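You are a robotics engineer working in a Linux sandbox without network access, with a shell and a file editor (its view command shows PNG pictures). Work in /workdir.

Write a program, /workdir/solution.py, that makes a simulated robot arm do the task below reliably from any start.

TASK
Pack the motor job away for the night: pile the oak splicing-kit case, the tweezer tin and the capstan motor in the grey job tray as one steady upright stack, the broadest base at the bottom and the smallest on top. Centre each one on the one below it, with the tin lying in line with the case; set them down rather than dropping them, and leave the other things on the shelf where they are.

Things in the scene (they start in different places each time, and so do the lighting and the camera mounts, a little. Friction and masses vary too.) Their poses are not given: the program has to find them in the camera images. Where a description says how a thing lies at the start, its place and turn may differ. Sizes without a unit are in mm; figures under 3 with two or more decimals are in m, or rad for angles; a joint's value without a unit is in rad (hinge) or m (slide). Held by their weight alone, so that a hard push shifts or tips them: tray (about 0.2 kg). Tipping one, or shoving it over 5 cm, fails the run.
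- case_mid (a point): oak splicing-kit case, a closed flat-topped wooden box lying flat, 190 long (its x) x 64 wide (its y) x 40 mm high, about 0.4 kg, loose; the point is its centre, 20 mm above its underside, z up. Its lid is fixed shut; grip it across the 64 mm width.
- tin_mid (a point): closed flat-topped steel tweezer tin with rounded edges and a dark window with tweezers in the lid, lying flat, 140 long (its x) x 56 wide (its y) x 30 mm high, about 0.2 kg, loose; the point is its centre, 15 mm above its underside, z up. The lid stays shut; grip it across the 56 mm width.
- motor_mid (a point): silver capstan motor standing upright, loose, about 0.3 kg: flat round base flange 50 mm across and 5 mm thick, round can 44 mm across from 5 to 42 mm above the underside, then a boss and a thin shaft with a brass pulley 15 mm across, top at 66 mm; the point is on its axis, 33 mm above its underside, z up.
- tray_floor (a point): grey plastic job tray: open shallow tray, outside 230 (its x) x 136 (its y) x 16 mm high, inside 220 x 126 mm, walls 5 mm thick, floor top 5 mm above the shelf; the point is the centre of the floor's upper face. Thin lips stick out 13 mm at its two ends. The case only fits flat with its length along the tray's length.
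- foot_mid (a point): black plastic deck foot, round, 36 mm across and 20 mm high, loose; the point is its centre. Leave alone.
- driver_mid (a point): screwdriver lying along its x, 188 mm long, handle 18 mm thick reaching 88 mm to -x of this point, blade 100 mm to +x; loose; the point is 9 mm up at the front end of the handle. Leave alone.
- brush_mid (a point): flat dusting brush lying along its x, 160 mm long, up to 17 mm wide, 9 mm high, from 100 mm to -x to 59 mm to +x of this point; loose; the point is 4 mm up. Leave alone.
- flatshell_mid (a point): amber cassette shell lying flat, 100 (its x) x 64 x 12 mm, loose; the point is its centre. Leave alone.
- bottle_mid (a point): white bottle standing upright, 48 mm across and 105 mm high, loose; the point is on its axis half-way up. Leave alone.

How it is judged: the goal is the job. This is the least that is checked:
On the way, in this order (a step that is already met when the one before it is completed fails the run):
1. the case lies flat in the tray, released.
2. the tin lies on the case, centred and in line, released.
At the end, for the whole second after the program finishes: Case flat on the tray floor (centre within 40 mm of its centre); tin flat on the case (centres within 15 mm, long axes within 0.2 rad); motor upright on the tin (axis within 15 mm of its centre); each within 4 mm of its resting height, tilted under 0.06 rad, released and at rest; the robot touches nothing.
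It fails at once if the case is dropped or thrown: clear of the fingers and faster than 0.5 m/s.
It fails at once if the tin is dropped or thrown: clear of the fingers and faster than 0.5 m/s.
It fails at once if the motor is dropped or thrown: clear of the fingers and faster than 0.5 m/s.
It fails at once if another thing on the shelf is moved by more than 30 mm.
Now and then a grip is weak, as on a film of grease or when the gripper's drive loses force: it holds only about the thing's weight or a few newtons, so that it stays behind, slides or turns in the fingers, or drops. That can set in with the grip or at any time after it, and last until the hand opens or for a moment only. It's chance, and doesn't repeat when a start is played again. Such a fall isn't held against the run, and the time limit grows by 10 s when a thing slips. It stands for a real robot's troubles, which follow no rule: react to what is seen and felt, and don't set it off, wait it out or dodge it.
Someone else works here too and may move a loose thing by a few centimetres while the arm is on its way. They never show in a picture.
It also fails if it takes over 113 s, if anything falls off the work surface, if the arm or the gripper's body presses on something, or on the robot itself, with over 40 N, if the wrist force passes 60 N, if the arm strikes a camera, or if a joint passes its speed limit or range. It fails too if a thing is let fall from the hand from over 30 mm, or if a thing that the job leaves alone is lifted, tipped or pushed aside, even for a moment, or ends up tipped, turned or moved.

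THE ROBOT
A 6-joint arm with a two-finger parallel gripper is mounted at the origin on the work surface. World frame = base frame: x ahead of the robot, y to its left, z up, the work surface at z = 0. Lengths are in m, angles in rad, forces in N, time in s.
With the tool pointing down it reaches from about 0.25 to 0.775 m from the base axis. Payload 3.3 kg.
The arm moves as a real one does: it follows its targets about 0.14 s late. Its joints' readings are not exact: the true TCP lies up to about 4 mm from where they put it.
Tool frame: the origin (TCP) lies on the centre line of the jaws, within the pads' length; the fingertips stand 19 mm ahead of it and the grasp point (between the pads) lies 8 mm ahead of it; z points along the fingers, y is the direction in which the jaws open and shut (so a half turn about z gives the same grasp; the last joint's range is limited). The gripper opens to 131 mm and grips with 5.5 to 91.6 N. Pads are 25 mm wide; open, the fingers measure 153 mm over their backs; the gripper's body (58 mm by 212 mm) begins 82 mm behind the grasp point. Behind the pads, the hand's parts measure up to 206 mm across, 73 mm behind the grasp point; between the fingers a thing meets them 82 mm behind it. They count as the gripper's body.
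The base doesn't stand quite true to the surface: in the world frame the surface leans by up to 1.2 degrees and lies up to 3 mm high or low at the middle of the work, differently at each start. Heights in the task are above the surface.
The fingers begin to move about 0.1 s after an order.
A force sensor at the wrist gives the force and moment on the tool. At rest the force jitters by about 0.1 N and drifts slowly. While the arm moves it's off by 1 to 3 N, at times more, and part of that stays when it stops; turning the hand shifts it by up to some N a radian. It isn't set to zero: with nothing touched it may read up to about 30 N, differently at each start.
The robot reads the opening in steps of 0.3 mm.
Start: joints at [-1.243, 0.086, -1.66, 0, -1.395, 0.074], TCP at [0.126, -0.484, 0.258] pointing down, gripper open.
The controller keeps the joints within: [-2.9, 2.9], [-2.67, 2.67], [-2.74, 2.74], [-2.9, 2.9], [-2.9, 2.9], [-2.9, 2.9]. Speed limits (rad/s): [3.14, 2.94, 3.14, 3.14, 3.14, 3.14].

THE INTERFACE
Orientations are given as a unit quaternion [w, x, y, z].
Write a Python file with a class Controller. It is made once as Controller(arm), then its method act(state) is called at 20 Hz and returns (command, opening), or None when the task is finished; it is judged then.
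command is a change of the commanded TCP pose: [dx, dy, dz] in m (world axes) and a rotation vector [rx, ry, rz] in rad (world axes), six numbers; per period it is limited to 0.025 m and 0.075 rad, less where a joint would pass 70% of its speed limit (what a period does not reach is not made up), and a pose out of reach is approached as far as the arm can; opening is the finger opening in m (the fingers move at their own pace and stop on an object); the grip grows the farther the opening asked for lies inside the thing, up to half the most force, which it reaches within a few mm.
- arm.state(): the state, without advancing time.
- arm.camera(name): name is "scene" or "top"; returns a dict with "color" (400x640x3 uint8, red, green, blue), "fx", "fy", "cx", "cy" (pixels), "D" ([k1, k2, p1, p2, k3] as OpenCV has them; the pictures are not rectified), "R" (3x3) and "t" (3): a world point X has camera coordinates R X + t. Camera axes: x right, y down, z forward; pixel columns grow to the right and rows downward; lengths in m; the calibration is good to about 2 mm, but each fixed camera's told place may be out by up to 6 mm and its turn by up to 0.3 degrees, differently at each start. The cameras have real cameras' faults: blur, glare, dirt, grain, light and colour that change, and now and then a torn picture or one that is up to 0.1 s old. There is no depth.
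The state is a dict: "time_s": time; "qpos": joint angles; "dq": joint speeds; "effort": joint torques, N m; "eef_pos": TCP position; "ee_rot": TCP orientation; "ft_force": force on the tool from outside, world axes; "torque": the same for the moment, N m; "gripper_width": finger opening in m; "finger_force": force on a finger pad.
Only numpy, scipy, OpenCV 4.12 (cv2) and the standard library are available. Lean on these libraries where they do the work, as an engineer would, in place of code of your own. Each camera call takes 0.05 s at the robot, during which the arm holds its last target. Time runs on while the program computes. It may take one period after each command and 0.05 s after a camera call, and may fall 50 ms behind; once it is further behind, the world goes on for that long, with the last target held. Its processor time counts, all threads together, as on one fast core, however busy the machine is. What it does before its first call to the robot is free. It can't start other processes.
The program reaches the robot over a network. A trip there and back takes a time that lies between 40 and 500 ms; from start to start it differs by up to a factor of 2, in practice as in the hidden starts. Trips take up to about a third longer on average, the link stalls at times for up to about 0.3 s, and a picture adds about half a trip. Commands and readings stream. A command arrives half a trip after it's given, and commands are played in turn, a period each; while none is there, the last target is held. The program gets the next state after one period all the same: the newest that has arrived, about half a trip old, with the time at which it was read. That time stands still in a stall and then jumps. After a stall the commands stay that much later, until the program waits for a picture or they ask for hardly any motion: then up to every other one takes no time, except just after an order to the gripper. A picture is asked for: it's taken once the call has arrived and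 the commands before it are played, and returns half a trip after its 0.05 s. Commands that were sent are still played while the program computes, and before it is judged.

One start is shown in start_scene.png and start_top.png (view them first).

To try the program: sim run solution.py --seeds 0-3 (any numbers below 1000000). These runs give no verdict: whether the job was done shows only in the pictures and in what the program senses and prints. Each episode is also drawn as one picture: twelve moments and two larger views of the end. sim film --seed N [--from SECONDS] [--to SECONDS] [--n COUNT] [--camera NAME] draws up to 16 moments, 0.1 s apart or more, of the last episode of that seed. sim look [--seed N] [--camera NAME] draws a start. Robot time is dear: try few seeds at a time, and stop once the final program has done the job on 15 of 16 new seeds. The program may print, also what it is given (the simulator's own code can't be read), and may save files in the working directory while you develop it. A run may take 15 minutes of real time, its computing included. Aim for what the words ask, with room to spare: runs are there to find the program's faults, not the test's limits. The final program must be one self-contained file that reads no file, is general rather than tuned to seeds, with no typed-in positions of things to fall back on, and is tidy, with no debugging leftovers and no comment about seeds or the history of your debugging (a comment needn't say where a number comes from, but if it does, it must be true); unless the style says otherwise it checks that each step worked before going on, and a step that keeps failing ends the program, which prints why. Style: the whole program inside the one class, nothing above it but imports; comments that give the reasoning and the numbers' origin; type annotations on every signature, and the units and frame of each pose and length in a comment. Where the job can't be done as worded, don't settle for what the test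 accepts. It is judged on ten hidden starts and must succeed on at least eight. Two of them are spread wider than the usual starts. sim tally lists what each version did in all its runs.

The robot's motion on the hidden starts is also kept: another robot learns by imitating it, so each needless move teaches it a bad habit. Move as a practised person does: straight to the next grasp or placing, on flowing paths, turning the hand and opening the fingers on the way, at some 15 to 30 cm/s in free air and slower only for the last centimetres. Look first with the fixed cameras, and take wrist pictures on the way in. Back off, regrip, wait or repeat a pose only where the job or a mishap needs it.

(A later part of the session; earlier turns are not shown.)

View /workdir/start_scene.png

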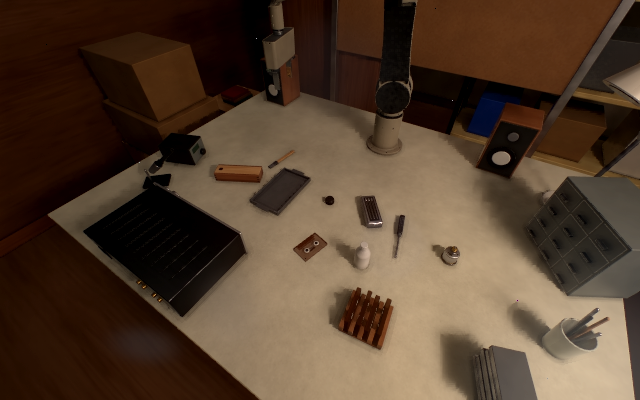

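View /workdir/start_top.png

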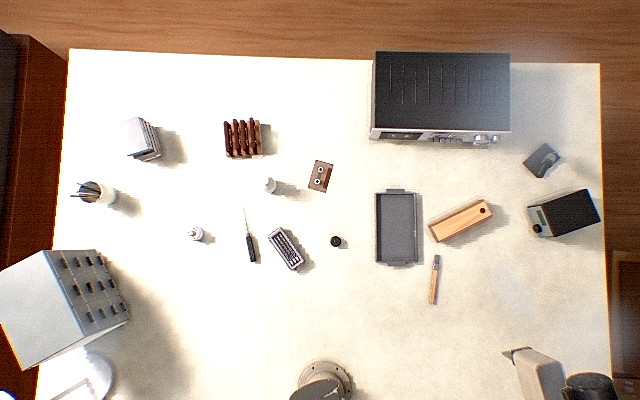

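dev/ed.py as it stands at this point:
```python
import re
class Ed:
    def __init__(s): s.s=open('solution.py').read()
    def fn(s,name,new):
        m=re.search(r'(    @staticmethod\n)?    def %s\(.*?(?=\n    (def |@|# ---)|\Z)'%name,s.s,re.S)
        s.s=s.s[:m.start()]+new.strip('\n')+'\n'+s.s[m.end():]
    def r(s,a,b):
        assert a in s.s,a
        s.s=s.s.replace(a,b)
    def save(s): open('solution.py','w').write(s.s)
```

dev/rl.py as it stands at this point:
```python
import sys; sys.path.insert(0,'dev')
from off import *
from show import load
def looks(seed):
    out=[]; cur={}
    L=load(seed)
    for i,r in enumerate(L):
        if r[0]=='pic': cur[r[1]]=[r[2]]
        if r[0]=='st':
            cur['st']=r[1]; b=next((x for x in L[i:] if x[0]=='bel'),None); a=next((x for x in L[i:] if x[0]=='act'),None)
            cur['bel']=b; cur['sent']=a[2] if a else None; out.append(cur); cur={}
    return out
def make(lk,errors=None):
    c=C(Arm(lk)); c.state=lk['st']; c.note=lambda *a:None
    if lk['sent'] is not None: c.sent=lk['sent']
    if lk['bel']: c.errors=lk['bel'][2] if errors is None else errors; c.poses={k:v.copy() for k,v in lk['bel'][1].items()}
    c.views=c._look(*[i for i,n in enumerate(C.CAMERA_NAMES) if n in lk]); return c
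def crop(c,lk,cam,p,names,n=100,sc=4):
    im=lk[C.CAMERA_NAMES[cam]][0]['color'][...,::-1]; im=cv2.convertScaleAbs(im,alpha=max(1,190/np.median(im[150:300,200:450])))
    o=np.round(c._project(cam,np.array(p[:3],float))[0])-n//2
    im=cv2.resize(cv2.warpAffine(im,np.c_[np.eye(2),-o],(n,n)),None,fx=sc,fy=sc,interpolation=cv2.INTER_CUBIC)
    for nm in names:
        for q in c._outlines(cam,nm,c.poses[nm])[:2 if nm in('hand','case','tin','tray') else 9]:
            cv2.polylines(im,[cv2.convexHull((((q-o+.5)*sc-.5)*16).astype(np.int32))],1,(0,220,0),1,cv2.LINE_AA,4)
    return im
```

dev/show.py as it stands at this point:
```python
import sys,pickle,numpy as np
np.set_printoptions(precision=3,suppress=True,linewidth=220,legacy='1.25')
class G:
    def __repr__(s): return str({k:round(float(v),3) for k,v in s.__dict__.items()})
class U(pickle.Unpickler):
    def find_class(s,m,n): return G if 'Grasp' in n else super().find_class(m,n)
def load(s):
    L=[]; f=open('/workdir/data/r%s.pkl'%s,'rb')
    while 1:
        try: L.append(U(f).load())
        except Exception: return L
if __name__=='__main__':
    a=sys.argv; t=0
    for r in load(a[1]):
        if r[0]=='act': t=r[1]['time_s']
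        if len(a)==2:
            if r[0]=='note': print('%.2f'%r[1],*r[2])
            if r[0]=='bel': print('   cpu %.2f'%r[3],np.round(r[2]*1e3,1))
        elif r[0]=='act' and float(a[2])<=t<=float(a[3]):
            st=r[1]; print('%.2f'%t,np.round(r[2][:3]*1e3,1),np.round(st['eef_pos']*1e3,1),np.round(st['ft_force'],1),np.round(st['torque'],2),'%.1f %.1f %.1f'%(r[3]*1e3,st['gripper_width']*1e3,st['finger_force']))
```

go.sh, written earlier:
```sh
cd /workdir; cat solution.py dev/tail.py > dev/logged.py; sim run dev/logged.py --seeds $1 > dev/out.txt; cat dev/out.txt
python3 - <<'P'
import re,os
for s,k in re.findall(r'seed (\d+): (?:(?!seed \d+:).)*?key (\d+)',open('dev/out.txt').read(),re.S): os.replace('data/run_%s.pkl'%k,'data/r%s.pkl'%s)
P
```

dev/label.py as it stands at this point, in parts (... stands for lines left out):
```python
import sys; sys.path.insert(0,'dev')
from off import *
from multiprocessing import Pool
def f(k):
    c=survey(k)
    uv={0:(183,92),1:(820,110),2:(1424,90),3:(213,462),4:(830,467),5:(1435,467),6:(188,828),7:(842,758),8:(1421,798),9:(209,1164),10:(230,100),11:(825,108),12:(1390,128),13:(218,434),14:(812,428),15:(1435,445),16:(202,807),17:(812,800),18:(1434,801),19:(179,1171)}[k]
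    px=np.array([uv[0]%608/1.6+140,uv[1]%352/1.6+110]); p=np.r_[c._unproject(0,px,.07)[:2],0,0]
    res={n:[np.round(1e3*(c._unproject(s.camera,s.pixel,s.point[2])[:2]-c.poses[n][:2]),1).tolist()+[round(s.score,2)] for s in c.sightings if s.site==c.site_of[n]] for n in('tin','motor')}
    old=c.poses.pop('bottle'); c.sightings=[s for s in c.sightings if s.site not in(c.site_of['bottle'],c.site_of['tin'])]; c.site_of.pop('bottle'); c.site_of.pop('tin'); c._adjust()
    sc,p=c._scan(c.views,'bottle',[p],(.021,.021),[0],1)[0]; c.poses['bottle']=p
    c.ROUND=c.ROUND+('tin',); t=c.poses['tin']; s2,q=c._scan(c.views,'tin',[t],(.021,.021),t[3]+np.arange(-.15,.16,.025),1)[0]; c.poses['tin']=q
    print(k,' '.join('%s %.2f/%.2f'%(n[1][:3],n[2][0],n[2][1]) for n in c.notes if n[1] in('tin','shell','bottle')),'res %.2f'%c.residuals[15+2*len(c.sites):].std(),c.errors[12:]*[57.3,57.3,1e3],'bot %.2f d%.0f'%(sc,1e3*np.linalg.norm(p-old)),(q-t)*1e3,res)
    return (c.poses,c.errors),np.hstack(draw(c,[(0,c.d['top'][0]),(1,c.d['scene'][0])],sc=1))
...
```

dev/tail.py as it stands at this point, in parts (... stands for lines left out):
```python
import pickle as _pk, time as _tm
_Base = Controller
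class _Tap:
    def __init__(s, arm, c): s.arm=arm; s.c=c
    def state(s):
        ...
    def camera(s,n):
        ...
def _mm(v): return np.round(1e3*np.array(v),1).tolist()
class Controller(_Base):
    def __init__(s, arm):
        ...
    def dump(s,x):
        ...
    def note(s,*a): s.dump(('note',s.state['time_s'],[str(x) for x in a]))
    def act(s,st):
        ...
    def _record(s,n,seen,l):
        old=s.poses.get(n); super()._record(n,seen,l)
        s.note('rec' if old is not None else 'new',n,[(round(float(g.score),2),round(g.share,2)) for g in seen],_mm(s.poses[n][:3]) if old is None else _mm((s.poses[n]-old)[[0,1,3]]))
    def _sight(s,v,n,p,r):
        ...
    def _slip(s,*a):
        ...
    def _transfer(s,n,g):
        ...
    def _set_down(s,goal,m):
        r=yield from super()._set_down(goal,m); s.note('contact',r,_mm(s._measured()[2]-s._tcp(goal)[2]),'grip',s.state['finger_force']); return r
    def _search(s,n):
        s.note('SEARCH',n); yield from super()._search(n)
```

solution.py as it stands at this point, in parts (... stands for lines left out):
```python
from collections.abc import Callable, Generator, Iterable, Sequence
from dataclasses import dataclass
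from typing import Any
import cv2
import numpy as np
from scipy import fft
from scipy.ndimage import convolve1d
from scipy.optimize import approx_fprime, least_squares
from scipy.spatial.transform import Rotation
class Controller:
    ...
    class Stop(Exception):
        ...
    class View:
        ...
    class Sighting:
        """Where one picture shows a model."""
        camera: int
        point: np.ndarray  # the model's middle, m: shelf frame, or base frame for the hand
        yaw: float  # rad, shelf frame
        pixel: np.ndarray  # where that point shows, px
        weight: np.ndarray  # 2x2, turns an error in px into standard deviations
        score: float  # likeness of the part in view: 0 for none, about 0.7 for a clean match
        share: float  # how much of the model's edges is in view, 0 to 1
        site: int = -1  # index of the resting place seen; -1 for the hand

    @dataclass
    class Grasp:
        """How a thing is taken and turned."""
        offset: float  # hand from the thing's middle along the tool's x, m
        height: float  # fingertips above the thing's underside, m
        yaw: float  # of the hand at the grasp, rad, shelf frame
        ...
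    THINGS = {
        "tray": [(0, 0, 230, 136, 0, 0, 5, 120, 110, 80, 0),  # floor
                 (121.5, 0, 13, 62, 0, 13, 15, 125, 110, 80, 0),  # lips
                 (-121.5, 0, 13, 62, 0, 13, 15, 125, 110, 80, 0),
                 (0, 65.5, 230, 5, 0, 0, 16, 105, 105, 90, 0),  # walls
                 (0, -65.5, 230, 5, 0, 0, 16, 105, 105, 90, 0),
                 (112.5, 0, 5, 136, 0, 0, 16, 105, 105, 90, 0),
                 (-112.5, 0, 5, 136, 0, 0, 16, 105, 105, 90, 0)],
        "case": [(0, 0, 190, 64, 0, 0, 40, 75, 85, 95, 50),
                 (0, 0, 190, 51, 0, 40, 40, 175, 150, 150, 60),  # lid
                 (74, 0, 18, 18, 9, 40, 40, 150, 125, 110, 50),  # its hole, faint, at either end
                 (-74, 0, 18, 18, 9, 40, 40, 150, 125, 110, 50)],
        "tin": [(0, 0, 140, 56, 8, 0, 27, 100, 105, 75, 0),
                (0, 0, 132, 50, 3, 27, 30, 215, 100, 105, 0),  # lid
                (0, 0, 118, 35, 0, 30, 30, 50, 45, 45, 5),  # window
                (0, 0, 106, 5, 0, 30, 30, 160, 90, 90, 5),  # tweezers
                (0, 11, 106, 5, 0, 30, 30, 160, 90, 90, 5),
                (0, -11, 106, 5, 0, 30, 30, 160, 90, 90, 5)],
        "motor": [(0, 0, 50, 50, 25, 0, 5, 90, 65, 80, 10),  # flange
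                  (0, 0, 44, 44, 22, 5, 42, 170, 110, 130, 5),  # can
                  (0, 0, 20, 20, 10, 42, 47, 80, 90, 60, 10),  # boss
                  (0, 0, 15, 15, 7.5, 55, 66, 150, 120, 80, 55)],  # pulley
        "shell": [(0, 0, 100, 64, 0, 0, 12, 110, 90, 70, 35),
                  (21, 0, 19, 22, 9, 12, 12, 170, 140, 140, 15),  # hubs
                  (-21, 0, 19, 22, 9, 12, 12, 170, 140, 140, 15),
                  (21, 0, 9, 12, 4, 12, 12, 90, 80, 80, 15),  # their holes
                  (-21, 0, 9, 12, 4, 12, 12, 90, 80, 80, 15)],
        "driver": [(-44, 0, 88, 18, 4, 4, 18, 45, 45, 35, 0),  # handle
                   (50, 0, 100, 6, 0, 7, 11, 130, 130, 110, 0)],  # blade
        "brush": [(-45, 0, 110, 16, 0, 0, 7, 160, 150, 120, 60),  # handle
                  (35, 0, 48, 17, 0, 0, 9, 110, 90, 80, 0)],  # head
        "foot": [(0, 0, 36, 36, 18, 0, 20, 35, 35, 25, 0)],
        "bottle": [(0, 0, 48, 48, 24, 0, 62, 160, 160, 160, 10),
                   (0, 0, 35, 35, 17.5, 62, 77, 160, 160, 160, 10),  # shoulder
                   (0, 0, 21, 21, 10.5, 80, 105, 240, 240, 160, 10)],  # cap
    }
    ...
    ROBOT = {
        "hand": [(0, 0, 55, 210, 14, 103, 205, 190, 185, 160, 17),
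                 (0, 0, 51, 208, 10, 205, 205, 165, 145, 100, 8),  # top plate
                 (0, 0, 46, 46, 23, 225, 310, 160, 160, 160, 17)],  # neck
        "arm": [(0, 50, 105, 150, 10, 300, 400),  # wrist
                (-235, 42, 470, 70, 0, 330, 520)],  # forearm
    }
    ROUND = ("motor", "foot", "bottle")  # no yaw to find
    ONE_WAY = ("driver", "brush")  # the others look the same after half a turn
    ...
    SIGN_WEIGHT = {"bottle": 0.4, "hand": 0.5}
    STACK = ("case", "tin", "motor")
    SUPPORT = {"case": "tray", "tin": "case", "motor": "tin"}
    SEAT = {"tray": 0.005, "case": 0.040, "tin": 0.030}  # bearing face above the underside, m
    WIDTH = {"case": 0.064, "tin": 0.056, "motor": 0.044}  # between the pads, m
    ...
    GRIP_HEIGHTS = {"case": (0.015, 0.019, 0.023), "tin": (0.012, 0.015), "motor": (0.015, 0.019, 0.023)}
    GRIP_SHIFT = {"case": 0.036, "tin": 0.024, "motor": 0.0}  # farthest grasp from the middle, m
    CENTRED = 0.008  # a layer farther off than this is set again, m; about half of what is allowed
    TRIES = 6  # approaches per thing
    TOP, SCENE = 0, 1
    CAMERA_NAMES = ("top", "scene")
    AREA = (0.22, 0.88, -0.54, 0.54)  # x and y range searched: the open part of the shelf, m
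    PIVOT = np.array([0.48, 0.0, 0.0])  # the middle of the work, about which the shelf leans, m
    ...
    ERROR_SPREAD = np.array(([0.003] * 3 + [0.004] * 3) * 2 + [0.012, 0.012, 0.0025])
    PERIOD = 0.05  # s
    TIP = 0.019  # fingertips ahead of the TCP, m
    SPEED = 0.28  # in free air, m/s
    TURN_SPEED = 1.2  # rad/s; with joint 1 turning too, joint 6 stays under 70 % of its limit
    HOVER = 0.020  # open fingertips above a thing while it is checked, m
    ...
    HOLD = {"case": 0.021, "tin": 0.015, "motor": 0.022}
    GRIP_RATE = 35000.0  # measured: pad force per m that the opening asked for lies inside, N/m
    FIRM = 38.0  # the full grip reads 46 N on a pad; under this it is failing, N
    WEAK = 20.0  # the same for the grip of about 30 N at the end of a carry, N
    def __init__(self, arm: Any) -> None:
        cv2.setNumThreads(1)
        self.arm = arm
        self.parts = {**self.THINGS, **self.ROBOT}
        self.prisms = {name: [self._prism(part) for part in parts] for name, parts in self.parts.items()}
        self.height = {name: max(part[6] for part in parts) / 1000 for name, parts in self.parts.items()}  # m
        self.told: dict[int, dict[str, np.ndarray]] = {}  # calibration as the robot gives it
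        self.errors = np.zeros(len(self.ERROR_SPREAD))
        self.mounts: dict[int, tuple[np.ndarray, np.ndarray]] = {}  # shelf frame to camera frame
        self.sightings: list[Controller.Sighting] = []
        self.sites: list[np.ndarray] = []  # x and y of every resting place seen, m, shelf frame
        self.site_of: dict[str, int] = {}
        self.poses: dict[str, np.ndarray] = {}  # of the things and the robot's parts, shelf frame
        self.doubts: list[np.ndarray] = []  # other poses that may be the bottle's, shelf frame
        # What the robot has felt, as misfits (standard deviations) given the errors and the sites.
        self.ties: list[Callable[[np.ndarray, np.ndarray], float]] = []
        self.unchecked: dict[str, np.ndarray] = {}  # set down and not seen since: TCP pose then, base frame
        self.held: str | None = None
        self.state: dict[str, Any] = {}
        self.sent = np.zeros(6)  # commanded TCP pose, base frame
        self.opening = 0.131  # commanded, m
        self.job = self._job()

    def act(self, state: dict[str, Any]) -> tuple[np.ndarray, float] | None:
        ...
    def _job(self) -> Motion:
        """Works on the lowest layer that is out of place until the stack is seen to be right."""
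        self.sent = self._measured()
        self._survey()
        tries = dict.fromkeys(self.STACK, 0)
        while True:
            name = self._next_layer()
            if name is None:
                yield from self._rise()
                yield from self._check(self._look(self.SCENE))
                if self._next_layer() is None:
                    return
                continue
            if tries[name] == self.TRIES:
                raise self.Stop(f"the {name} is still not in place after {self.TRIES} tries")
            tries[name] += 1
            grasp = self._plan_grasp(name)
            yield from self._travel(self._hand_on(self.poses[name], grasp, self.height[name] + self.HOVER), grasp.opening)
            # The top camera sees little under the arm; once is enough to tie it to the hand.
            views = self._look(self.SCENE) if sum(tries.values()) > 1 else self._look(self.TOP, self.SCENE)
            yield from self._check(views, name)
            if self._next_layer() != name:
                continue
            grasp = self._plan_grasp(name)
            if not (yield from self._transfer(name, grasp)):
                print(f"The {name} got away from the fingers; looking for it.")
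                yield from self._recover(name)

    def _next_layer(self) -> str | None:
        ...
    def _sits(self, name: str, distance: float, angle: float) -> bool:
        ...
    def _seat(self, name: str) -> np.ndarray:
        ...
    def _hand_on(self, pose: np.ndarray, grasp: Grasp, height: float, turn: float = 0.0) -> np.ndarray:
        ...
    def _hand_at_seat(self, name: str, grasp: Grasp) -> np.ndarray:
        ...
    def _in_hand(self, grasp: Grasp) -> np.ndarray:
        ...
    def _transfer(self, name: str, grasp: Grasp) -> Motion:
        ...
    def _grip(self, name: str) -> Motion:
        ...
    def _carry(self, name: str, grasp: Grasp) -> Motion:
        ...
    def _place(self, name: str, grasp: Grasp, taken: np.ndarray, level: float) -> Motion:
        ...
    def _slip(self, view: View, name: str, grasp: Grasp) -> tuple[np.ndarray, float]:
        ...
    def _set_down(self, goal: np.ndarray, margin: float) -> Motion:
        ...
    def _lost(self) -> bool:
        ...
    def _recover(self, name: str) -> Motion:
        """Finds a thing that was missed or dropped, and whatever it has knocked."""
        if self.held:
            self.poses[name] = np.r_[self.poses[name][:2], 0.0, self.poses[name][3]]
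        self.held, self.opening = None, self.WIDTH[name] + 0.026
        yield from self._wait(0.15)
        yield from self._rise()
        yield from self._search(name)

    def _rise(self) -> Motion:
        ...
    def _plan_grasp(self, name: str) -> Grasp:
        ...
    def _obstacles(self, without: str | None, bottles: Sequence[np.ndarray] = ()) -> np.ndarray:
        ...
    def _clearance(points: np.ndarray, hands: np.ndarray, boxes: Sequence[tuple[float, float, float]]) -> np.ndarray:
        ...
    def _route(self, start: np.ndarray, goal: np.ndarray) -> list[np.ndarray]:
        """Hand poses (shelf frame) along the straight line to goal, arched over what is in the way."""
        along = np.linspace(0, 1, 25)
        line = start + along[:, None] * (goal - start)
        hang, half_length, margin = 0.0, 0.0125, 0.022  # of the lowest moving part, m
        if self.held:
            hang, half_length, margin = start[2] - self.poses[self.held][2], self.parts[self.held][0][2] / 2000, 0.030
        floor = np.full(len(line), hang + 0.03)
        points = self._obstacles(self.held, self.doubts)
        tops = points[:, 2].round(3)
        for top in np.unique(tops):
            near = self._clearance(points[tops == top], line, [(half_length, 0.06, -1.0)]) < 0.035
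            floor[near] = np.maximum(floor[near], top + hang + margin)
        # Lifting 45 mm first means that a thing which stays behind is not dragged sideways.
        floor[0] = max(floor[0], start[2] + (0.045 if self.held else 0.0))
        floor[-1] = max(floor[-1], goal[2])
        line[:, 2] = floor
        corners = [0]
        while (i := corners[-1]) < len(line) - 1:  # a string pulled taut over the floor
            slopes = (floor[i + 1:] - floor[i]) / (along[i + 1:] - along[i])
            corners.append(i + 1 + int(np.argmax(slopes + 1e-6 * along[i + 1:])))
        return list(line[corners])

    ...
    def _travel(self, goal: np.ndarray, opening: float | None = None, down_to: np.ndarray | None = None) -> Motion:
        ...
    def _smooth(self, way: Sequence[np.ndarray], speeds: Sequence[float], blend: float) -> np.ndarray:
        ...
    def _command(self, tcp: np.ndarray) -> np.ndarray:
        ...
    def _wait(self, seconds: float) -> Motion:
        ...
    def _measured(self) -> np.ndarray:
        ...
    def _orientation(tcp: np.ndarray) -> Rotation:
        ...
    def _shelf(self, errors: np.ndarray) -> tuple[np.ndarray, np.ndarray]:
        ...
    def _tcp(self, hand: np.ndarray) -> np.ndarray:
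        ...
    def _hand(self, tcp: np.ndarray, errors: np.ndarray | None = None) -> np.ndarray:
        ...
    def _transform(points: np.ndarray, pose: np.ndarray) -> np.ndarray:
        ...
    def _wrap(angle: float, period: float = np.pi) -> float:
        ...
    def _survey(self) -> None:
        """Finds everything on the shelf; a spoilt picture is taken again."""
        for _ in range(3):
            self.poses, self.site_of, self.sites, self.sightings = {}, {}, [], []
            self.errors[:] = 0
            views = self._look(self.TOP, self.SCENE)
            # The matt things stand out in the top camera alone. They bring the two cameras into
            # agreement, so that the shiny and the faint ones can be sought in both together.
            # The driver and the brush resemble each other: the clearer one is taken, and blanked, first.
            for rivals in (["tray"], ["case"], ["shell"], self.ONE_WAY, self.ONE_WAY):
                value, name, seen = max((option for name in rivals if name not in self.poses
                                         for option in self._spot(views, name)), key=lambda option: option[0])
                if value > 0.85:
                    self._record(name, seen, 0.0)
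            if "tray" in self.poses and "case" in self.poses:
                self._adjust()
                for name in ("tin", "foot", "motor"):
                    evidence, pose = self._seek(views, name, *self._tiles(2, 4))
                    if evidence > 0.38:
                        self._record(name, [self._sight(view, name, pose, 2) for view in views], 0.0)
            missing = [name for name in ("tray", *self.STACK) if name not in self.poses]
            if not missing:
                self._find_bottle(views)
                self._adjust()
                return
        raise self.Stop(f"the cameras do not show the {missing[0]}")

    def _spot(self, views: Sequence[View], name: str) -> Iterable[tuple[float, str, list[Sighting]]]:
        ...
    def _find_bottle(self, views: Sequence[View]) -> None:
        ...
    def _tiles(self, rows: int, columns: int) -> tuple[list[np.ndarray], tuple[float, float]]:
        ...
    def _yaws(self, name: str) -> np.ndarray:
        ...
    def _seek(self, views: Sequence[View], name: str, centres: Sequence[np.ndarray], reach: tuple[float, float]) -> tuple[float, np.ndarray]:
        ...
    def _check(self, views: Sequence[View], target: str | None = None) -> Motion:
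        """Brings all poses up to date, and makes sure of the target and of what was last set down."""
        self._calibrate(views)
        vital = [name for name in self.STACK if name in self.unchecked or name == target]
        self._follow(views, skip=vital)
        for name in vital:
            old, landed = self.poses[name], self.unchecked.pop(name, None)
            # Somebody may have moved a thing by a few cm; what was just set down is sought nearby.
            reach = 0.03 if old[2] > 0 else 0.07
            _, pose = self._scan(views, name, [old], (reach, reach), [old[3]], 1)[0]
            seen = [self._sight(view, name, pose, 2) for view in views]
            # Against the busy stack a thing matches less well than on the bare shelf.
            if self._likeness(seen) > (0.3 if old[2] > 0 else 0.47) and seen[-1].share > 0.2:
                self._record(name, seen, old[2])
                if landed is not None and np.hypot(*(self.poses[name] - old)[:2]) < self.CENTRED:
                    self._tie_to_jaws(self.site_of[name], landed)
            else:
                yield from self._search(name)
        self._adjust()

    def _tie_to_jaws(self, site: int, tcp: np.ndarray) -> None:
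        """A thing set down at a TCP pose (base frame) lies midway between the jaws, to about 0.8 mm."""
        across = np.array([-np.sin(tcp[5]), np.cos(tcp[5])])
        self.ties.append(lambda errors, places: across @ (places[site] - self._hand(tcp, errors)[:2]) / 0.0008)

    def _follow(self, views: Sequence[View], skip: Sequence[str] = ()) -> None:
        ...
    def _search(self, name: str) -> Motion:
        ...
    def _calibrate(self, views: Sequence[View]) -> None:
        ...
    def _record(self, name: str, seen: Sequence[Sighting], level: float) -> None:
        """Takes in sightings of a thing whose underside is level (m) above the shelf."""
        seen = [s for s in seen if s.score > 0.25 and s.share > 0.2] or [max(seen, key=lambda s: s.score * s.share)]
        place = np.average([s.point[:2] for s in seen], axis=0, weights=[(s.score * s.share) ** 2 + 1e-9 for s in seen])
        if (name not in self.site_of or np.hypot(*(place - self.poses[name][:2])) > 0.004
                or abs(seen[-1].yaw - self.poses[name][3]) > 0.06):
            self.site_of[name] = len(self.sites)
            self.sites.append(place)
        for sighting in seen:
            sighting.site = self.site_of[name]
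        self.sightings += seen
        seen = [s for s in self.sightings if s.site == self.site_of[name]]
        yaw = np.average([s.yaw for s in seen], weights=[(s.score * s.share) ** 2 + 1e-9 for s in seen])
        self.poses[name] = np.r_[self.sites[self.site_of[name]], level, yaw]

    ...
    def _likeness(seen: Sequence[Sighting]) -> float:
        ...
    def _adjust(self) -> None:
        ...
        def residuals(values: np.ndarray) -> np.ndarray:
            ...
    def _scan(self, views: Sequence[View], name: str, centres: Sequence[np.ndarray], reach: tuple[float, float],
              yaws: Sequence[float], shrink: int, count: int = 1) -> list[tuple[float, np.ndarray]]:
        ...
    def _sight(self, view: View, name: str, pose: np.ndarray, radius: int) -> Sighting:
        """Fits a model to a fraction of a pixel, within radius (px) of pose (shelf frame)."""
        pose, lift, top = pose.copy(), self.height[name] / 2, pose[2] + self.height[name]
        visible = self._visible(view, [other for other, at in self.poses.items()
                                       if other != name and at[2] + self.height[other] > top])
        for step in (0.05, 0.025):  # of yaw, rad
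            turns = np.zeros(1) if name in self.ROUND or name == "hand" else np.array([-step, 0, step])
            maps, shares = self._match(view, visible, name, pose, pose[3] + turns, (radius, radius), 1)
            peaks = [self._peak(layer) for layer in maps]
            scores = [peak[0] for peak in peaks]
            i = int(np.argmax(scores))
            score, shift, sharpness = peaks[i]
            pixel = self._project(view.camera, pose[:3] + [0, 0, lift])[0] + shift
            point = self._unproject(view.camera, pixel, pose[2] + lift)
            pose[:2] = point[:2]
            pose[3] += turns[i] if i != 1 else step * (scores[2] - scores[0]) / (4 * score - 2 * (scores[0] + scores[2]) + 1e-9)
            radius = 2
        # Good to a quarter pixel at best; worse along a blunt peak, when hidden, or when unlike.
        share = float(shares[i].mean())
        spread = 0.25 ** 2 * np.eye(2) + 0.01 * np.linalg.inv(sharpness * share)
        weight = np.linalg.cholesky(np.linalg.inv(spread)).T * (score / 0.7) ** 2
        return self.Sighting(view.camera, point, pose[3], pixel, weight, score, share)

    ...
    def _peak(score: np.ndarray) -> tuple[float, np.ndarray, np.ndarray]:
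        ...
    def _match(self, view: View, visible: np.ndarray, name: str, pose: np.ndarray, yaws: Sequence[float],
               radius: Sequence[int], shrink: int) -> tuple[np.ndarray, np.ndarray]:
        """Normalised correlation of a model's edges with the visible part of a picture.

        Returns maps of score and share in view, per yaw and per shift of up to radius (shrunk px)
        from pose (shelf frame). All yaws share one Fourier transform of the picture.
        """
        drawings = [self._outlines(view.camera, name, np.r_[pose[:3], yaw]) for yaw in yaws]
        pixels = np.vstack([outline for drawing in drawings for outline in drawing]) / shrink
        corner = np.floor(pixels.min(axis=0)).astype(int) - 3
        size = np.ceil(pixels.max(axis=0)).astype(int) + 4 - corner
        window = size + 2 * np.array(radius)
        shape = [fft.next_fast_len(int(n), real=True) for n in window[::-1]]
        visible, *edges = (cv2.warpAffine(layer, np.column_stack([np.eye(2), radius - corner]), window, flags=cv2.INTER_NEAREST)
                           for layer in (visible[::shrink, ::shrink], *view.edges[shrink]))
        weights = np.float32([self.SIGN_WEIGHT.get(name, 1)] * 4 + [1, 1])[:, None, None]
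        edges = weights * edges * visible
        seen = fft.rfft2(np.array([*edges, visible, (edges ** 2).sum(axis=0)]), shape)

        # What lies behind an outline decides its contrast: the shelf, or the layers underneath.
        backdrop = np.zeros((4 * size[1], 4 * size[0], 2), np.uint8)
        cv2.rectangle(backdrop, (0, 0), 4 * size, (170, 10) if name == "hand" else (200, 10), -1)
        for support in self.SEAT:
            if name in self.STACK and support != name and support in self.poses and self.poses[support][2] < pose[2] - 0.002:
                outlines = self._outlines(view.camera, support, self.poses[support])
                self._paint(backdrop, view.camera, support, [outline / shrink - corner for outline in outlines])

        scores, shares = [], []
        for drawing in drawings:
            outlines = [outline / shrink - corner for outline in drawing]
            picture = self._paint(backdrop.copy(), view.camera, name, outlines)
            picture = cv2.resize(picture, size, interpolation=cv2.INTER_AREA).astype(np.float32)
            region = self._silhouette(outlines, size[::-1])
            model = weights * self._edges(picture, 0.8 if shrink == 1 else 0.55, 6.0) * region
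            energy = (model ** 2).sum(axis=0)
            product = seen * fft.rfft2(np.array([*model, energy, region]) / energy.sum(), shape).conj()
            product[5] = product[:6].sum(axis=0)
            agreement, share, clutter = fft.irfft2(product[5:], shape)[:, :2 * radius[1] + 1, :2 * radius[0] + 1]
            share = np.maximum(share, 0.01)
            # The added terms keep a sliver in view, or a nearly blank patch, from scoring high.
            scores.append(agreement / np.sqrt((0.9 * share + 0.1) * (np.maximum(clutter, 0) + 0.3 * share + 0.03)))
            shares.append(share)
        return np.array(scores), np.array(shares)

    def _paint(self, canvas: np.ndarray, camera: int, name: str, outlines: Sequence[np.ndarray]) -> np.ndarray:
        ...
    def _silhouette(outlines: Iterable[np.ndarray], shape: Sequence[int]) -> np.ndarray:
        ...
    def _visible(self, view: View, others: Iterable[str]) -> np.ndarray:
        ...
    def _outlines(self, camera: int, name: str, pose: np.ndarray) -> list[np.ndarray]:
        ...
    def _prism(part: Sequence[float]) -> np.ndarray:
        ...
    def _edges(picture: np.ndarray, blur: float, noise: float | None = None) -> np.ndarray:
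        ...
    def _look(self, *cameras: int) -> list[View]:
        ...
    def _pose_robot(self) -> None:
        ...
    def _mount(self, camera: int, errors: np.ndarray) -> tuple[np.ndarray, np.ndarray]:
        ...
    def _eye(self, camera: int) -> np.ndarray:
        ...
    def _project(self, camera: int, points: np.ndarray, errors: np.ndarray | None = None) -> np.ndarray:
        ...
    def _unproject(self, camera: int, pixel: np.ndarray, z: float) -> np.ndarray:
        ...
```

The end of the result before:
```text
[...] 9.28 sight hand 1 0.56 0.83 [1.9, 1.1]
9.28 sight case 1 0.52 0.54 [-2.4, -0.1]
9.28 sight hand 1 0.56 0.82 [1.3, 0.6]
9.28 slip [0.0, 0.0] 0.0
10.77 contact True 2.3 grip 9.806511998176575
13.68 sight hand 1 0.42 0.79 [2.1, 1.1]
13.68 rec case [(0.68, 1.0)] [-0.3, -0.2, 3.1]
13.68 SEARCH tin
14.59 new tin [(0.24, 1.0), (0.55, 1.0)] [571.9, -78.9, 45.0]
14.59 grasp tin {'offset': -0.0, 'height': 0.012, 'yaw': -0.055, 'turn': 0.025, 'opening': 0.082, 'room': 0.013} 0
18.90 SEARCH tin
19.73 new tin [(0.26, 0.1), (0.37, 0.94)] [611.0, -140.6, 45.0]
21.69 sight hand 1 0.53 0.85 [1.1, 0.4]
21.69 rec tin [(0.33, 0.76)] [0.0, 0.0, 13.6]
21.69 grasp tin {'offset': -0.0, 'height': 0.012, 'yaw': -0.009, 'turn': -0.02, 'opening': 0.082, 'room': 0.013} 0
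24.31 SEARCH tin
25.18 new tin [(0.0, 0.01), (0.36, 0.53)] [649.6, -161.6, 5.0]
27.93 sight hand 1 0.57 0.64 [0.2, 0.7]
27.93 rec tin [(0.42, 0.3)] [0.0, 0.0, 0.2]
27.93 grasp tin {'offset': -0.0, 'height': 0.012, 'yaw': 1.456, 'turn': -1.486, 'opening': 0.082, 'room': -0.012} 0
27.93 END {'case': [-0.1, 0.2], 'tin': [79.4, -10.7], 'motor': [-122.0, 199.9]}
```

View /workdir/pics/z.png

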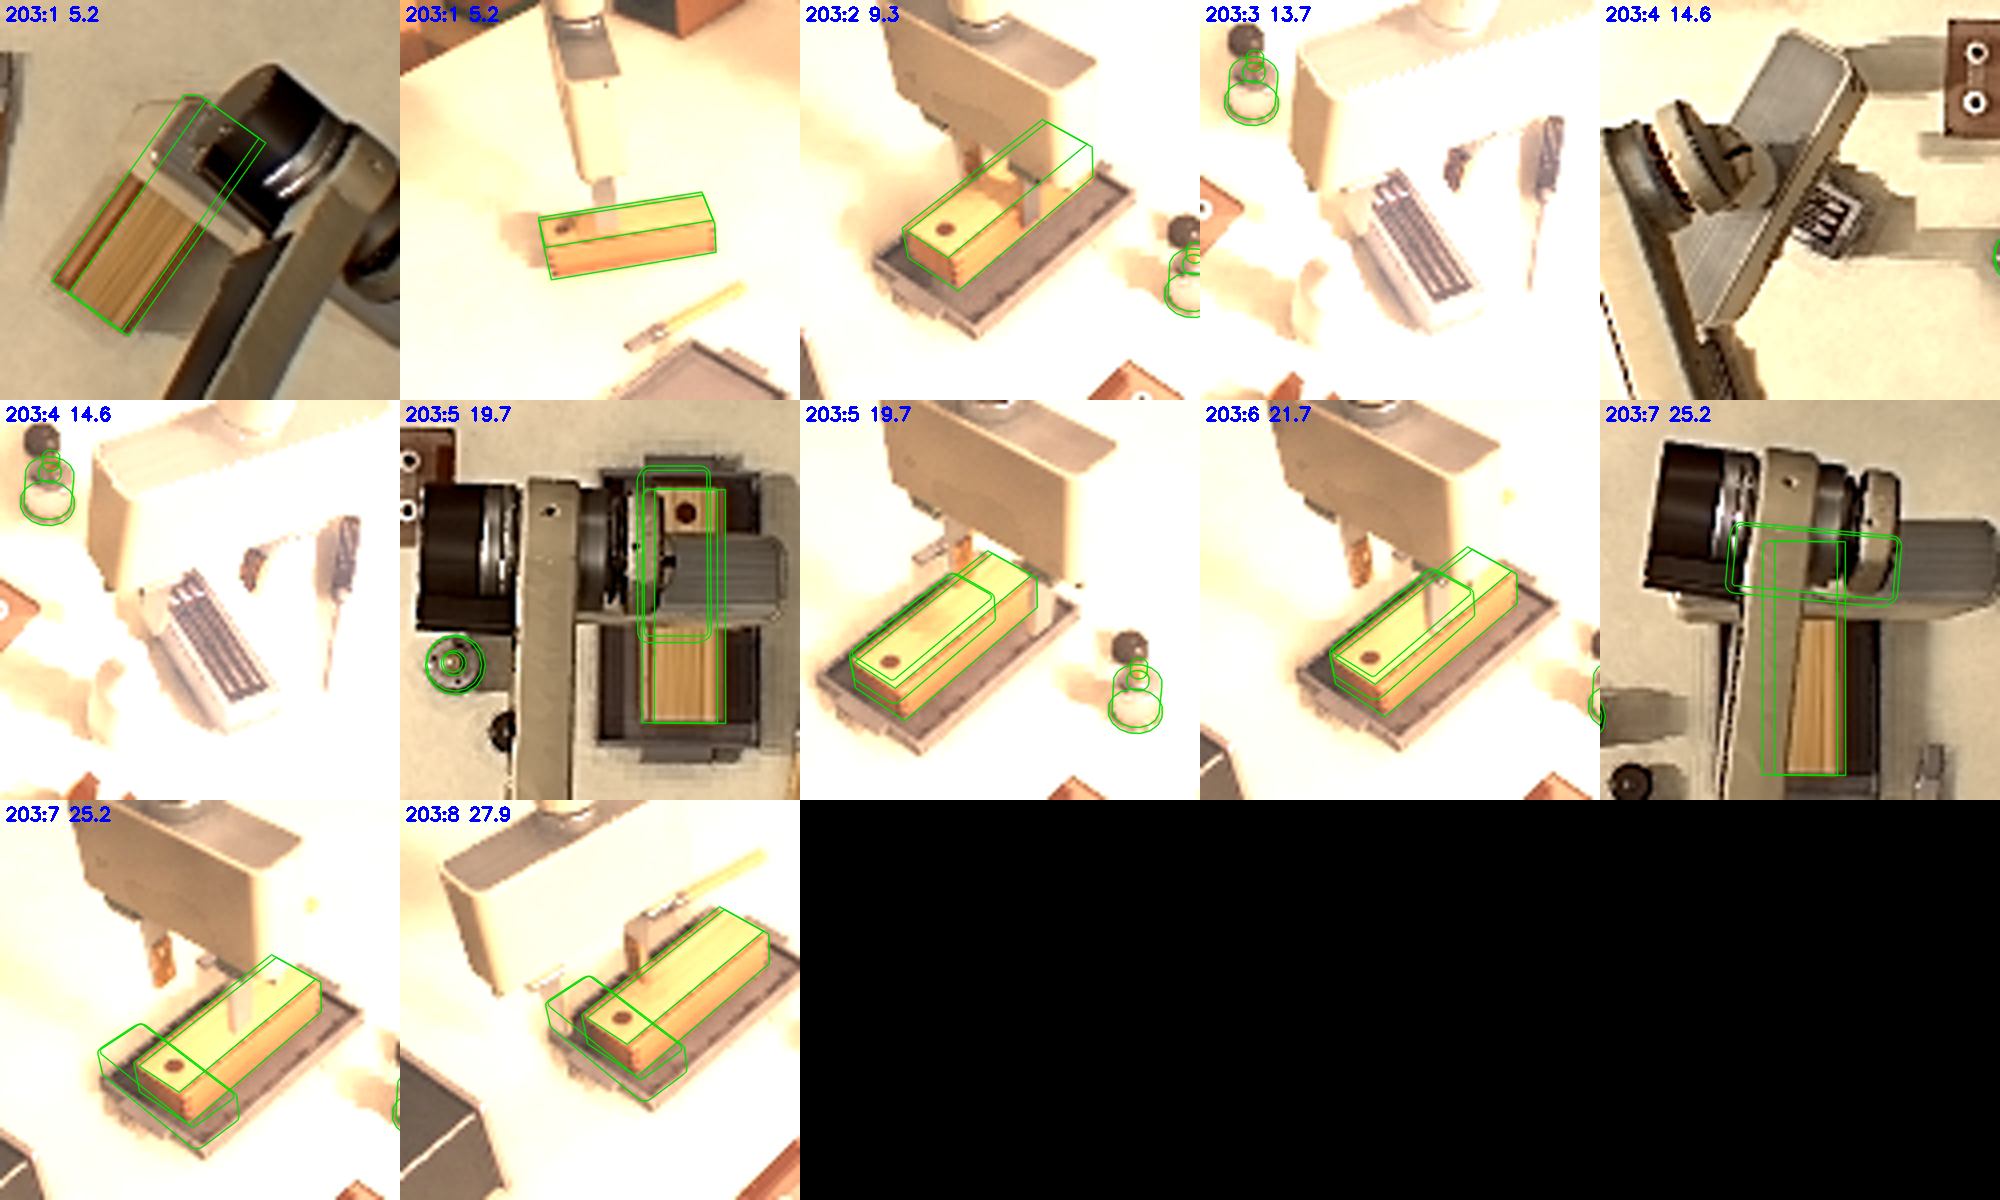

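```bash
cd /workdir && export OPENBLAS_NUM_THREADS=1; python3 - <<'P'
import sys; sys.path.insert(0,'dev')
from ed import Ed
e=Ed()
e.r('''               radius: Sequence[int], shrink: int) -> tuple[np.ndarray, np.ndarray]:''','''               radius: Sequence[int], shrink: int, absent: bool = False) -> tuple[np.ndarray, np.ndarray]:''')
e.r('''        from pose (shelf frame). All yaws share one Fourier transform of the picture.
''','''        from pose (shelf frame). All yaws share one Fourier transform of the picture. If absent,
        the same patch is compared with how it would look without the thing.
''')
e.r('''            picture = self._paint(backdrop.copy(), view.camera, name, outlines)
''','''            picture = backdrop if absent else self._paint(backdrop.copy(), view.camera, name, outlines)
''')
e.r('''            product = seen * fft.rfft2(np.array([*model, energy, region]) / energy.sum(), shape).conj()''','''            product = seen * fft.rfft2(np.array([*model, energy, region]) / (energy.sum() + 1e-6), shape).conj()''')
e.save()
P
cat > dev/null.py <<'P'
import sys; sys.path.insert(0,'dev')
from rl import *
from multiprocessing import Pool
def bare(c,v,n,g,z):
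    p=np.r_[g.point[:2],z,g.yaw]; top=z+c.height[n]
    vis=c._visible(v,[o for o,at in c.poses.items() if o!=n and at[2]+c.height[o]>top])
    return c._match(v,vis,n,p,[p[3]],(2,2),1,True)[0].max()
def f(s):
    T=[];F=[];S=[];M=[]
    LK=looks(s)
    for i,lk in enumerate(LK[1:],1):
        if not lk['bel'] or lk['st']['finger_force']>1: continue
        c=make(lk); v=c.views[-1]
        if not all(n in c.poses for n in c.STACK): continue
        if s==203 and i>3: break
        if s==203: c.poses['tin']=LK[2]['bel'][1]['tin']
        for n in c.STACK:
            ab={'case':'tin','tin':'motor'}.get(n)
            if c.poses[n][2]>0.002:
                if ab and c.poses[ab][2]>.002: continue
                g=c._sight(v,n,c.poses[n],2); T.append('%s %.2f/%.2f'%(n[0],g.score,bare(c,v,n,g,c.poses[n][2])))
            else:
                if np.hypot(*(c.poses[n]-c.poses['hand'])[:2])<.06:
                    g=c._sight(v,n,c.poses[n],2)
                    pk=c._scan([v],n,[c.poses[n]],(.07,.07),[c.poses[n][3]],1,2)
                    S.append('%s %.2f(ev %.2f, 2nd %.2f)'%(n[0],g.score,pk[0][0],c._sight(v,n,pk[1][1],2).score))
                if n=='case' or c.poses[c.SUPPORT[n]][2]>.002:
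                    old=c.poses.pop(n); ev,p=c._seek([v],n,[c.poses[c.SUPPORT[n]]+[0,0,c.SEAT[c.SUPPORT[n]],0]],(.06,.06))
                    g=c._sight(v,n,p,2); F.append('%s %.2f/%.2f'%(n[0],g.score,bare(c,v,n,g,p[2]))); c.poses[n]=old
    return '%d TRUE %s | FALSE %s | SHELF %s'%(s,' '.join(T),' '.join(F),' '.join(S))
print('\n'.join(Pool(4).map(f,[*range(4,22),100,101,102,103,203])))
P
python3 dev/null.py
```

```text
4 TRUE c 0.62/0.23 t 0.64/0.21 m 0.56/0.20 | FALSE c 0.25/0.52 t 0.42/0.61 m 0.28/0.67 | SHELF c 0.65(ev 0.59, 2nd 0.39) t 0.77(ev 0.71, 2nd 0.47) m 0.59(ev 0.59, 2nd 0.25)
5 TRUE c 0.74/0.44 t 0.73/0.29 m 0.66/0.30 | FALSE c 0.34/0.77 t 0.41/0.78 m 0.36/0.71 | SHELF c 0.66(ev 0.59, 2nd 0.40) t 0.67(ev 0.58, 2nd 0.38) m 0.73(ev 0.73, 2nd 0.21)
6 TRUE c 0.69/0.32 t 0.60/0.37 m 0.47/0.20 | FALSE c 0.22/0.52 t 0.34/0.75 m 0.38/0.50 | SHELF c 0.66(ev 0.59, 2nd 0.40) t 0.70(ev 0.70, 2nd 0.45) m 0.58(ev 0.57, 2nd 0.36)
7 TRUE c 0.69/0.43 t 0.70/0.37 m 0.61/0.24 | FALSE c 0.18/0.66 t 0.52/0.69 m 0.13/0.42 | SHELF c 0.68(ev 0.62, 2nd 0.45) t 0.69(ev 0.61, 2nd 0.36) m 0.54(ev 0.53, 2nd 0.34)
8 TRUE c 0.72/0.33 t 0.75/0.35 m 0.70/0.19 | FALSE c 0.36/0.62 t 0.49/0.72 m 0.38/0.78 | SHELF c 0.70(ev 0.64, 2nd 0.42) t 0.73(ev 0.67, 2nd 0.58) m 0.61(ev 0.61, 2nd 0.25)
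9 TRUE c 0.67/0.21 t 0.67/0.20 m 0.36/0.06 | FALSE c 0.18/0.43 t 0.48/0.57 m 0.24/0.73 | SHELF c 0.74(ev 0.66, 2nd 0.47) t 0.80(ev 0.74, 2nd 0.53) m 0.69(ev 0.68, 2nd 0.24)
10 TRUE c 0.67/0.23 t 0.64/0.22 m 0.51/0.21 | FALSE c 0.32/0.57 t 0.36/0.66 m 0.32/0.61 | SHELF c 0.68(ev 0.63, 2nd 0.46) t 0.65(ev 0.63, 2nd 0.36) m 0.66(ev 0.66, 2nd 0.21)
11 TRUE c 0.72/0.40 t 0.71/0.29 m 0.55/0.28 | FALSE c 0.33/0.77 t 0.34/0.74 m 0.39/0.74 | SHELF c 0.64(ev 0.54, 2nd 0.39) t 0.77(ev 0.68, 2nd 0.53) m 0.65(ev 0.63, 2nd 0.25)
12 TRUE c 0.73/0.33 t 0.69/0.27 m 0.60/0.13 | FALSE c 0.46/0.70 t 0.51/0.73 m 0.14/0.29 | SHELF c 0.71(ev 0.57, 2nd 0.45) t 0.80(ev 0.74, 2nd 0.59) m 0.54(ev 0.55, 2nd 0.34)
13 TRUE c 0.71/0.19 t 0.67/0.31 m 0.51/0.16 | FALSE c 0.25/0.56 t 0.48/0.62 m 0.34/0.55 | SHELF c 0.67(ev 0.62, 2nd 0.46) t 0.73(ev 0.67, 2nd 0.49) m 0.77(ev 0.77, 2nd 0.26)
14 TRUE c 0.70/0.25 t 0.68/0.23 m 0.55/0.29 | FALSE c 0.23/0.55 t 0.43/0.74 m 0.21/0.63 | SHELF c 0.70(ev 0.64, 2nd 0.36) t 0.63(ev 0.59, 2nd 0.46) m 0.75(ev 0.76, 2nd 0.26)
15 TRUE c 0.73/0.23 t 0.66/0.22 m 0.56/0.29 | FALSE c 0.23/0.77 c 0.20/0.68 c 0.21/0.75 t 0.49/0.78 m 0.14/0.54 | SHELF c 0.66(ev 0.54, 2nd 0.39) c 0.66(ev 0.55, 2nd 0.37) t 0.74(ev 0.65, 2nd 0.43) m 0.74(ev 0.74, 2nd 0.23)
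16 TRUE c 0.75/0.38 t 0.74/0.31 m 0.65/0.18 | FALSE c 0.30/0.70 t 0.56/0.76 m 0.40/0.76 | SHELF c 0.74(ev 0.70, 2nd 0.43) t 0.73(ev 0.63, 2nd 0.45) m 0.65(ev 0.65, 2nd 0.20)
17 TRUE c 0.73/0.45 t 0.73/0.35 m 0.66/0.28 | FALSE c 0.37/0.63 t 0.41/0.81 m 0.43/0.76 | SHELF c 0.71(ev 0.64, 2nd 0.45) t 0.69(ev 0.69, 2nd 0.52) m 0.67(ev 0.66, 2nd 0.22)
18 TRUE c 0.71/0.22 t 0.67/0.27 m 0.51/0.15 | FALSE c 0.24/0.52 t 0.48/0.57 m 0.19/0.70 | SHELF c 0.64(ev 0.62, 2nd 0.41) t 0.72(ev 0.63, 2nd 0.42) m 0.60(ev 0.59, 2nd 0.29)
19 TRUE c 0.62/0.20 t 0.56/0.24 m 0.56/0.19 | FALSE c 0.24/0.51 t 0.36/0.60 m 0.26/0.71 | SHELF c 0.68(ev 0.61, 2nd 0.45) t 0.77(ev 0.70, 2nd 0.54) m 0.65(ev 0.65, 2nd 0.13)
20 TRUE c 0.62/0.44 t 0.72/0.40 m 0.70/0.29 | FALSE c 0.30/0.77 t 0.38/0.68 m 0.44/0.72 | SHELF c 0.66(ev 0.57, 2nd 0.39) t 0.76(ev 0.66, 2nd 0.52) m 0.63(ev 0.63, 2nd 0.20)
21 TRUE c 0.65/0.50 t 0.74/0.29 m 0.54/0.23 | FALSE c 0.30/0.62 t 0.52/0.58 m 0.40/0.77 | SHELF c 0.67(ev 0.61, 2nd 0.38) t 0.60(ev 0.53, 2nd 0.49) m 0.67(ev 0.66, 2nd 0.18)
100 TRUE c 0.67/0.43 t 0.68/0.28 m 0.56/0.30 | FALSE c 0.30/0.77 t 0.40/0.75 m 0.33/0.71 | SHELF c 0.63(ev 0.52, 2nd 0.42) t 0.58(ev 0.52, 2nd 0.39) m 0.67(ev 0.67, 2nd 0.21)
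101 TRUE c 0.72/0.44 t 0.75/0.44 m 0.65/0.28 | FALSE c 0.32/0.69 t 0.37/0.78 m 0.39/0.77 | SHELF c 0.60(ev 0.54, 2nd 0.38) t 0.64(ev 0.56, 2nd 0.48) m 0.67(ev 0.66, 2nd 0.23)
102 TRUE c 0.61/0.25 t 0.62/0.28 m 0.58/0.27 | FALSE c 0.27/0.61 t 0.49/0.68 m 0.27/0.71 | SHELF c 0.73(ev 0.65, 2nd 0.48) t 0.59(ev 0.52, 2nd 0.36) m 0.66(ev 0.66, 2nd 0.21)
103 TRUE c 0.63/0.17 t 0.58/0.23 m 0.59/0.15 | FALSE c 0.29/0.54 t 0.42/0.68 m 0.24/0.69 | SHELF c 0.72(ev 0.65, 2nd 0.52) t 0.73(ev 0.67, 2nd 0.54) m 0.67(ev 0.67, 2nd 0.24)
203 TRUE c 0.68/0.41 | FALSE c 0.31/0.46 t 0.55/0.66 | SHELF c 0.67(ev 0.63, 2nd 0.44) t 0.47(ev 0.38, 2nd 0.30)
```

```bash
cd /workdir && export OPENBLAS_NUM_THREADS=1; python3 - <<'P'
import sys; sys.path.insert(0,'dev')
from ed import Ed
e=Ed()
e.r('''        share: float  # how much of the model's edges is in view, 0 to 1
''','''        share: float  # how much of the model's edges is in view, 0 to 1
        bare: float  # for a thing on the stack, the score of the same patch drawn without it
''')
e.r('''        return self.Sighting(view.camera, point, pose[3], pixel, weight, score, share)''',
'''        bare = 0.0
        if name in self.STACK and pose[2] > 0:
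            bare = self._match(view, visible, name, pose, [pose[3]], (2, 2), 1, absent=True)[0].max()
        return self.Sighting(view.camera, point, pose[3], pixel, weight, score, share, bare)''')
e.r('''        self.site_of: dict[str, int] = {}
''','''        self.site_of: dict[str, int] = {}
        self.clarity: dict[str, list[float]] = {}  # each thing's score per camera at the start
''')
e.r('''            # Against the busy stack a thing matches less well than on the bare shelf.
            if self._likeness(seen) > (0.3 if old[2] > 0 else 0.47) and seen[-1].share > 0.2:
''','''            if self._trusted(name, seen, old) and seen[-1].share > 0.2:
''')
e.r('''    def _tie_to_jaws(''','''    def _trusted(self, name: str, seen: Sequence[Sighting], expected: np.ndarray) -> bool:
        """Whether sightings really show a thing that was sought around a pose (shelf frame)."""
        likeness, shares = self._likeness(seen), [sighting.share for sighting in seen]
        if expected[2] > 0:
            # The stack's own edges pass for a fair match, so it must beat the stack without it.
            return likeness > max(0.25, np.average([sighting.bare for sighting in seen], weights=shares) + 0.05)
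        if np.hypot(*(seen[-1].point[:2] - expected[:2])) < 0.004:  # hardly a chance match, just there
            return likeness > 0.28
        # Glare lowers all scores, so the measure is how well the thing showed at the start.
        usual = np.average([self.clarity[name][sighting.camera] for sighting in seen], weights=shares)
        return likeness > np.clip(0.7 * usual, 0.3, 0.47)

    def _tie_to_jaws(''')
e.fn('_search','''
    def _search(self, name: str, nearby: bool = True) -> Motion:
        """Finds a thing that is not where it was expected: nearby if that is likely, then everywhere."""
        last = self.poses[name]
        self.site_of.pop(name, None)
        for attempt in range(0 if nearby else 1, 3):
            if attempt == 1:
                # Up and back towards the base, where the arm hides the least from both cameras.
                hand = self._hand(self.sent)
                yield from self._travel(np.r_[0.3 * hand[:2] / np.hypot(*hand[:2]), 0.2, hand[3]])
            views = self._look(self.TOP, self.SCENE)
            on_shelf = self._tiles(2, 4) if attempt else ([last * [1, 1, 0, 0]], (0.15, 0.15))
            options = []
            for centres, reach in (on_shelf, ([self._seat(name)], (0.07, 0.07))):
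                evidence, pose = self._seek(views, name, centres, reach)
                seen = [self._sight(view, name, pose, 2) for view in views]
                if self._trusted(name, seen, np.r_[last[:2], pose[2:]]) and max(sighting.share for sighting in seen) > 0.5:
                    options.append((evidence, pose, seen))
            if options:
                _, pose, seen = max(options, key=lambda option: option[0])
                self._record(name, seen, pose[2])
                self._follow(views, skip=[name])
                self._adjust()
                return
        raise self.Stop(f"the {name} is nowhere to be seen the right way up")
''')
e.r('''        if self.held:
            self.poses[name] = np.r_[self.poses[name][:2], 0.0, self.poses[name][3]]
''','''        dropped = self.held is not None  # if it was missed instead, it may be anywhere
        if dropped:
            self.poses[name] = np.r_[self.poses[name][:2], 0.0, self.poses[name][3]]
''')
e.r('''        yield from self._rise()
        yield from self._search(name)''','''        yield from self._rise()
        yield from self._search(name, nearby=dropped)''')
e.r('''        """Takes in sightings of a thing whose underside is level (m) above the shelf."""
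''','''        """Takes in sightings of a thing whose underside is level (m) above the shelf."""
        if name not in self.poses:
            self.clarity[name] = [sighting.score for sighting in seen]
''')
e.r('''        """Finds everything on the shelf; a spoilt picture is taken again."""
        for _ in range(3):''','''        """Finds everything on the shelf; spoilt pictures are taken again, and judged more mildly."""
        for strictness in (1.0, 0.87, 0.75):''')
e.r("if value > 0.85:","if value > 0.85 * strictness:")
e.r("if evidence > 0.38:","if evidence > 0.38 * strictness:")
e.save()
P
sed -i 's/def _search(s,n):/def _search(s,n,nearby=True):/; s/super()._search(n)/super()._search(n,nearby)/; s/(round(float(g.score),2),round(g.share,2)) for g in seen/(round(float(g.score),2),round(g.share,2),round(float(g.bare),2)) for g in seen/' dev/tail.py
cat dev/cap.py; grep -n "in self.poses\|self.poses.items" solution.py; bash dev/go.sh 203 | grep -v -e drawn -e printed -e key; python3 dev/show.py 203 | grep -v cpu
```

```text
import numpy as np, pickle, time, os
class Controller:
    def __init__(s, arm):
        s.arm=arm
    def act(s, st):
        out={'st':st,'top':[],'scene':[]}
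        ts=[st['time_s']]
        for i in range(2):
            for n in('top','scene'):
                out[n].append(s.arm.camera(n)); ts.append(s.arm.state()['time_s'])
        print(ts, int(abs(out["top"][0]["t"][0])*1e6))
        k=len([f for f in os.listdir('data') if f.startswith('cap')])
        pickle.dump(out,open('data/cap_%d_%d.pkl'%(k,int(abs(out['top'][0]['t'][0])*1e6)),'wb'))
        return None
448:        placed = [(name, pose) for name, pose in self.poses.items() if name in self.THINGS and name != without]
609:                value, name, seen = max((option for name in rivals if name not in self.poses
613:            if "tray" in self.poses and "case" in self.poses:
619:            missing = [name for name in ("tray", *self.STACK) if name not in self.poses]
705:            if name not in self.poses or name in skip or name == self.held:
753:        if name not in self.poses:
814:        others = [other for other, pose in self.poses.items() if other != name and pose[2] > level - 0.002]
838:        visible = self._visible(view, [other for other, at in self.poses.items()
897:            if name in self.STACK and support != name and support in self.poses and self.poses[support][2] < pose[2] - 0.002:
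seed 203: ran (32.36 s, 2.6 s of it while the program computed)
  peaks (forces smoothed over 0.04 s; joint_speed as a share of its limit): {'wrist_N': 18.1, 'joint_speed': 0.17}; upsets: ['case was moved 23 mm at 3.4 s']
    The grip on the tin is weak; gripping again.
    Done: the case, the tin and the motor are stacked in the tray.
1 run
0.65 new tray [(0.58, 1.0, 0.0), (0.55, 1.0, 0.0)] [571.6, -151.5, 0.0]
0.65 new case [(0.65, 1.0, 0.0), (0.72, 1.0, 0.0)] [376.7, -401.4, 0.0]
0.65 new shell [(0.61, 1.0, 0.0), (0.62, 1.0, 0.0)] [679.1, 68.3, 0.0]
0.65 new driver [(0.69, 1.0, 0.0), (0.62, 1.0, 0.0)] [469.1, 297.9, 0.0]
0.65 new brush [(0.51, 1.0, 0.0), (0.74, 0.99, 0.0)] [441.1, -256.2, 0.0]
0.65 new tin [(0.71, 1.0, 0.0), (0.48, 1.0, 0.0)] [587.2, 234.9, 0.0]
0.65 new foot [(0.77, 1.0, 0.0), (0.63, 1.0, 0.0)] [472.5, -9.2, 0.0]
0.65 new motor [(0.61, 1.0, 0.0), (0.45, 1.0, 0.0)] [529.2, 36.7, 0.0]
0.65 new bottle [(0.39, 1.0, 0.0), (0.26, 1.0, 0.0)] [683.2, 210.1, 0.0]
4.81 sight hand 0 0.2 0.13 [4.7, -2.5]
4.81 sight hand 1 0.59 0.77 [0.0, -3.7]
4.81 rec case [(0.62, 0.42, 0.0), (0.67, 0.9, 0.0)] [-11.7, 19.9, 11.2]
4.81 grasp case {'offset': -0.0, 'height': 0.015, 'yaw': -0.656, 'turn': 0.623, 'opening': 0.084, 'room': 0.01} 0
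9.06 sight hand 1 0.55 0.82 [2.1, 1.5]
9.06 sight case 1 0.53 0.53 [-3.5, -2.1]
9.06 sight hand 1 0.55 0.82 [1.0, 0.8]
9.06 slip [0.0, 0.0] 0.0
11.00 contact True -0.1 grip 9.861481636762619
13.98 sight hand 1 0.43 0.8 [1.5, 0.2]
13.98 rec case [(0.69, 1.0, 0.39)] [-1.3, -0.8, -5.4]
13.98 rec tin [(0.46, 0.78, 0.0)] [0.0, 0.0, -3.7]
13.98 grasp tin {'offset': -0.024, 'height': 0.012, 'yaw': 1.046, 'turn': -1.084, 'opening': 0.082, 'room': 0.012} 0
19.87 sight hand 1 0.6 0.85 [-1.7, -1.7]
19.87 sight tin 1 0.54 0.6 [-3.5, -2.4]
19.87 sight hand 1 0.61 0.85 [-1.1, -1.0]
19.87 slip [0.0, 0.0] 0.0
21.38 contact True 0.9 grip 16.696937084197998
23.43 sight hand 1 0.61 0.9 [0.2, -1.1]
23.43 rec tin [(0.67, 0.98, 0.35)] [-0.8, 1.6, -4.9]
23.43 rec motor [(0.44, 1.0, 0.0)] [0.0, 0.0, 0.0]
23.43 grasp motor {'offset': -0.0, 'height': 0.015, 'yaw': 0.485, 'turn': 0.0, 'opening': 0.07, 'room': 0.013} 0
27.30 sight hand 1 0.66 0.86 [0.0, -0.6]
27.30 sight motor 1 0.53 0.53 [-1.8, 0.4]
27.30 sight hand 1 0.66 0.86 [0.0, -0.4]
27.30 slip [0.0, 0.0] 0.0
29.17 contact True 0.7 grip 15.27511864900589
30.79 sight hand 1 0.65 0.89 [2.3, 0.8]
30.79 rec motor [(0.5, 1.0, 0.24)] [-0.1, -1.7, 0.0]
30.79 END {'case': [-0.8, 0.0], 'tin': [-1.2, 0.1], 'motor': [-0.3, -0.7]}
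```

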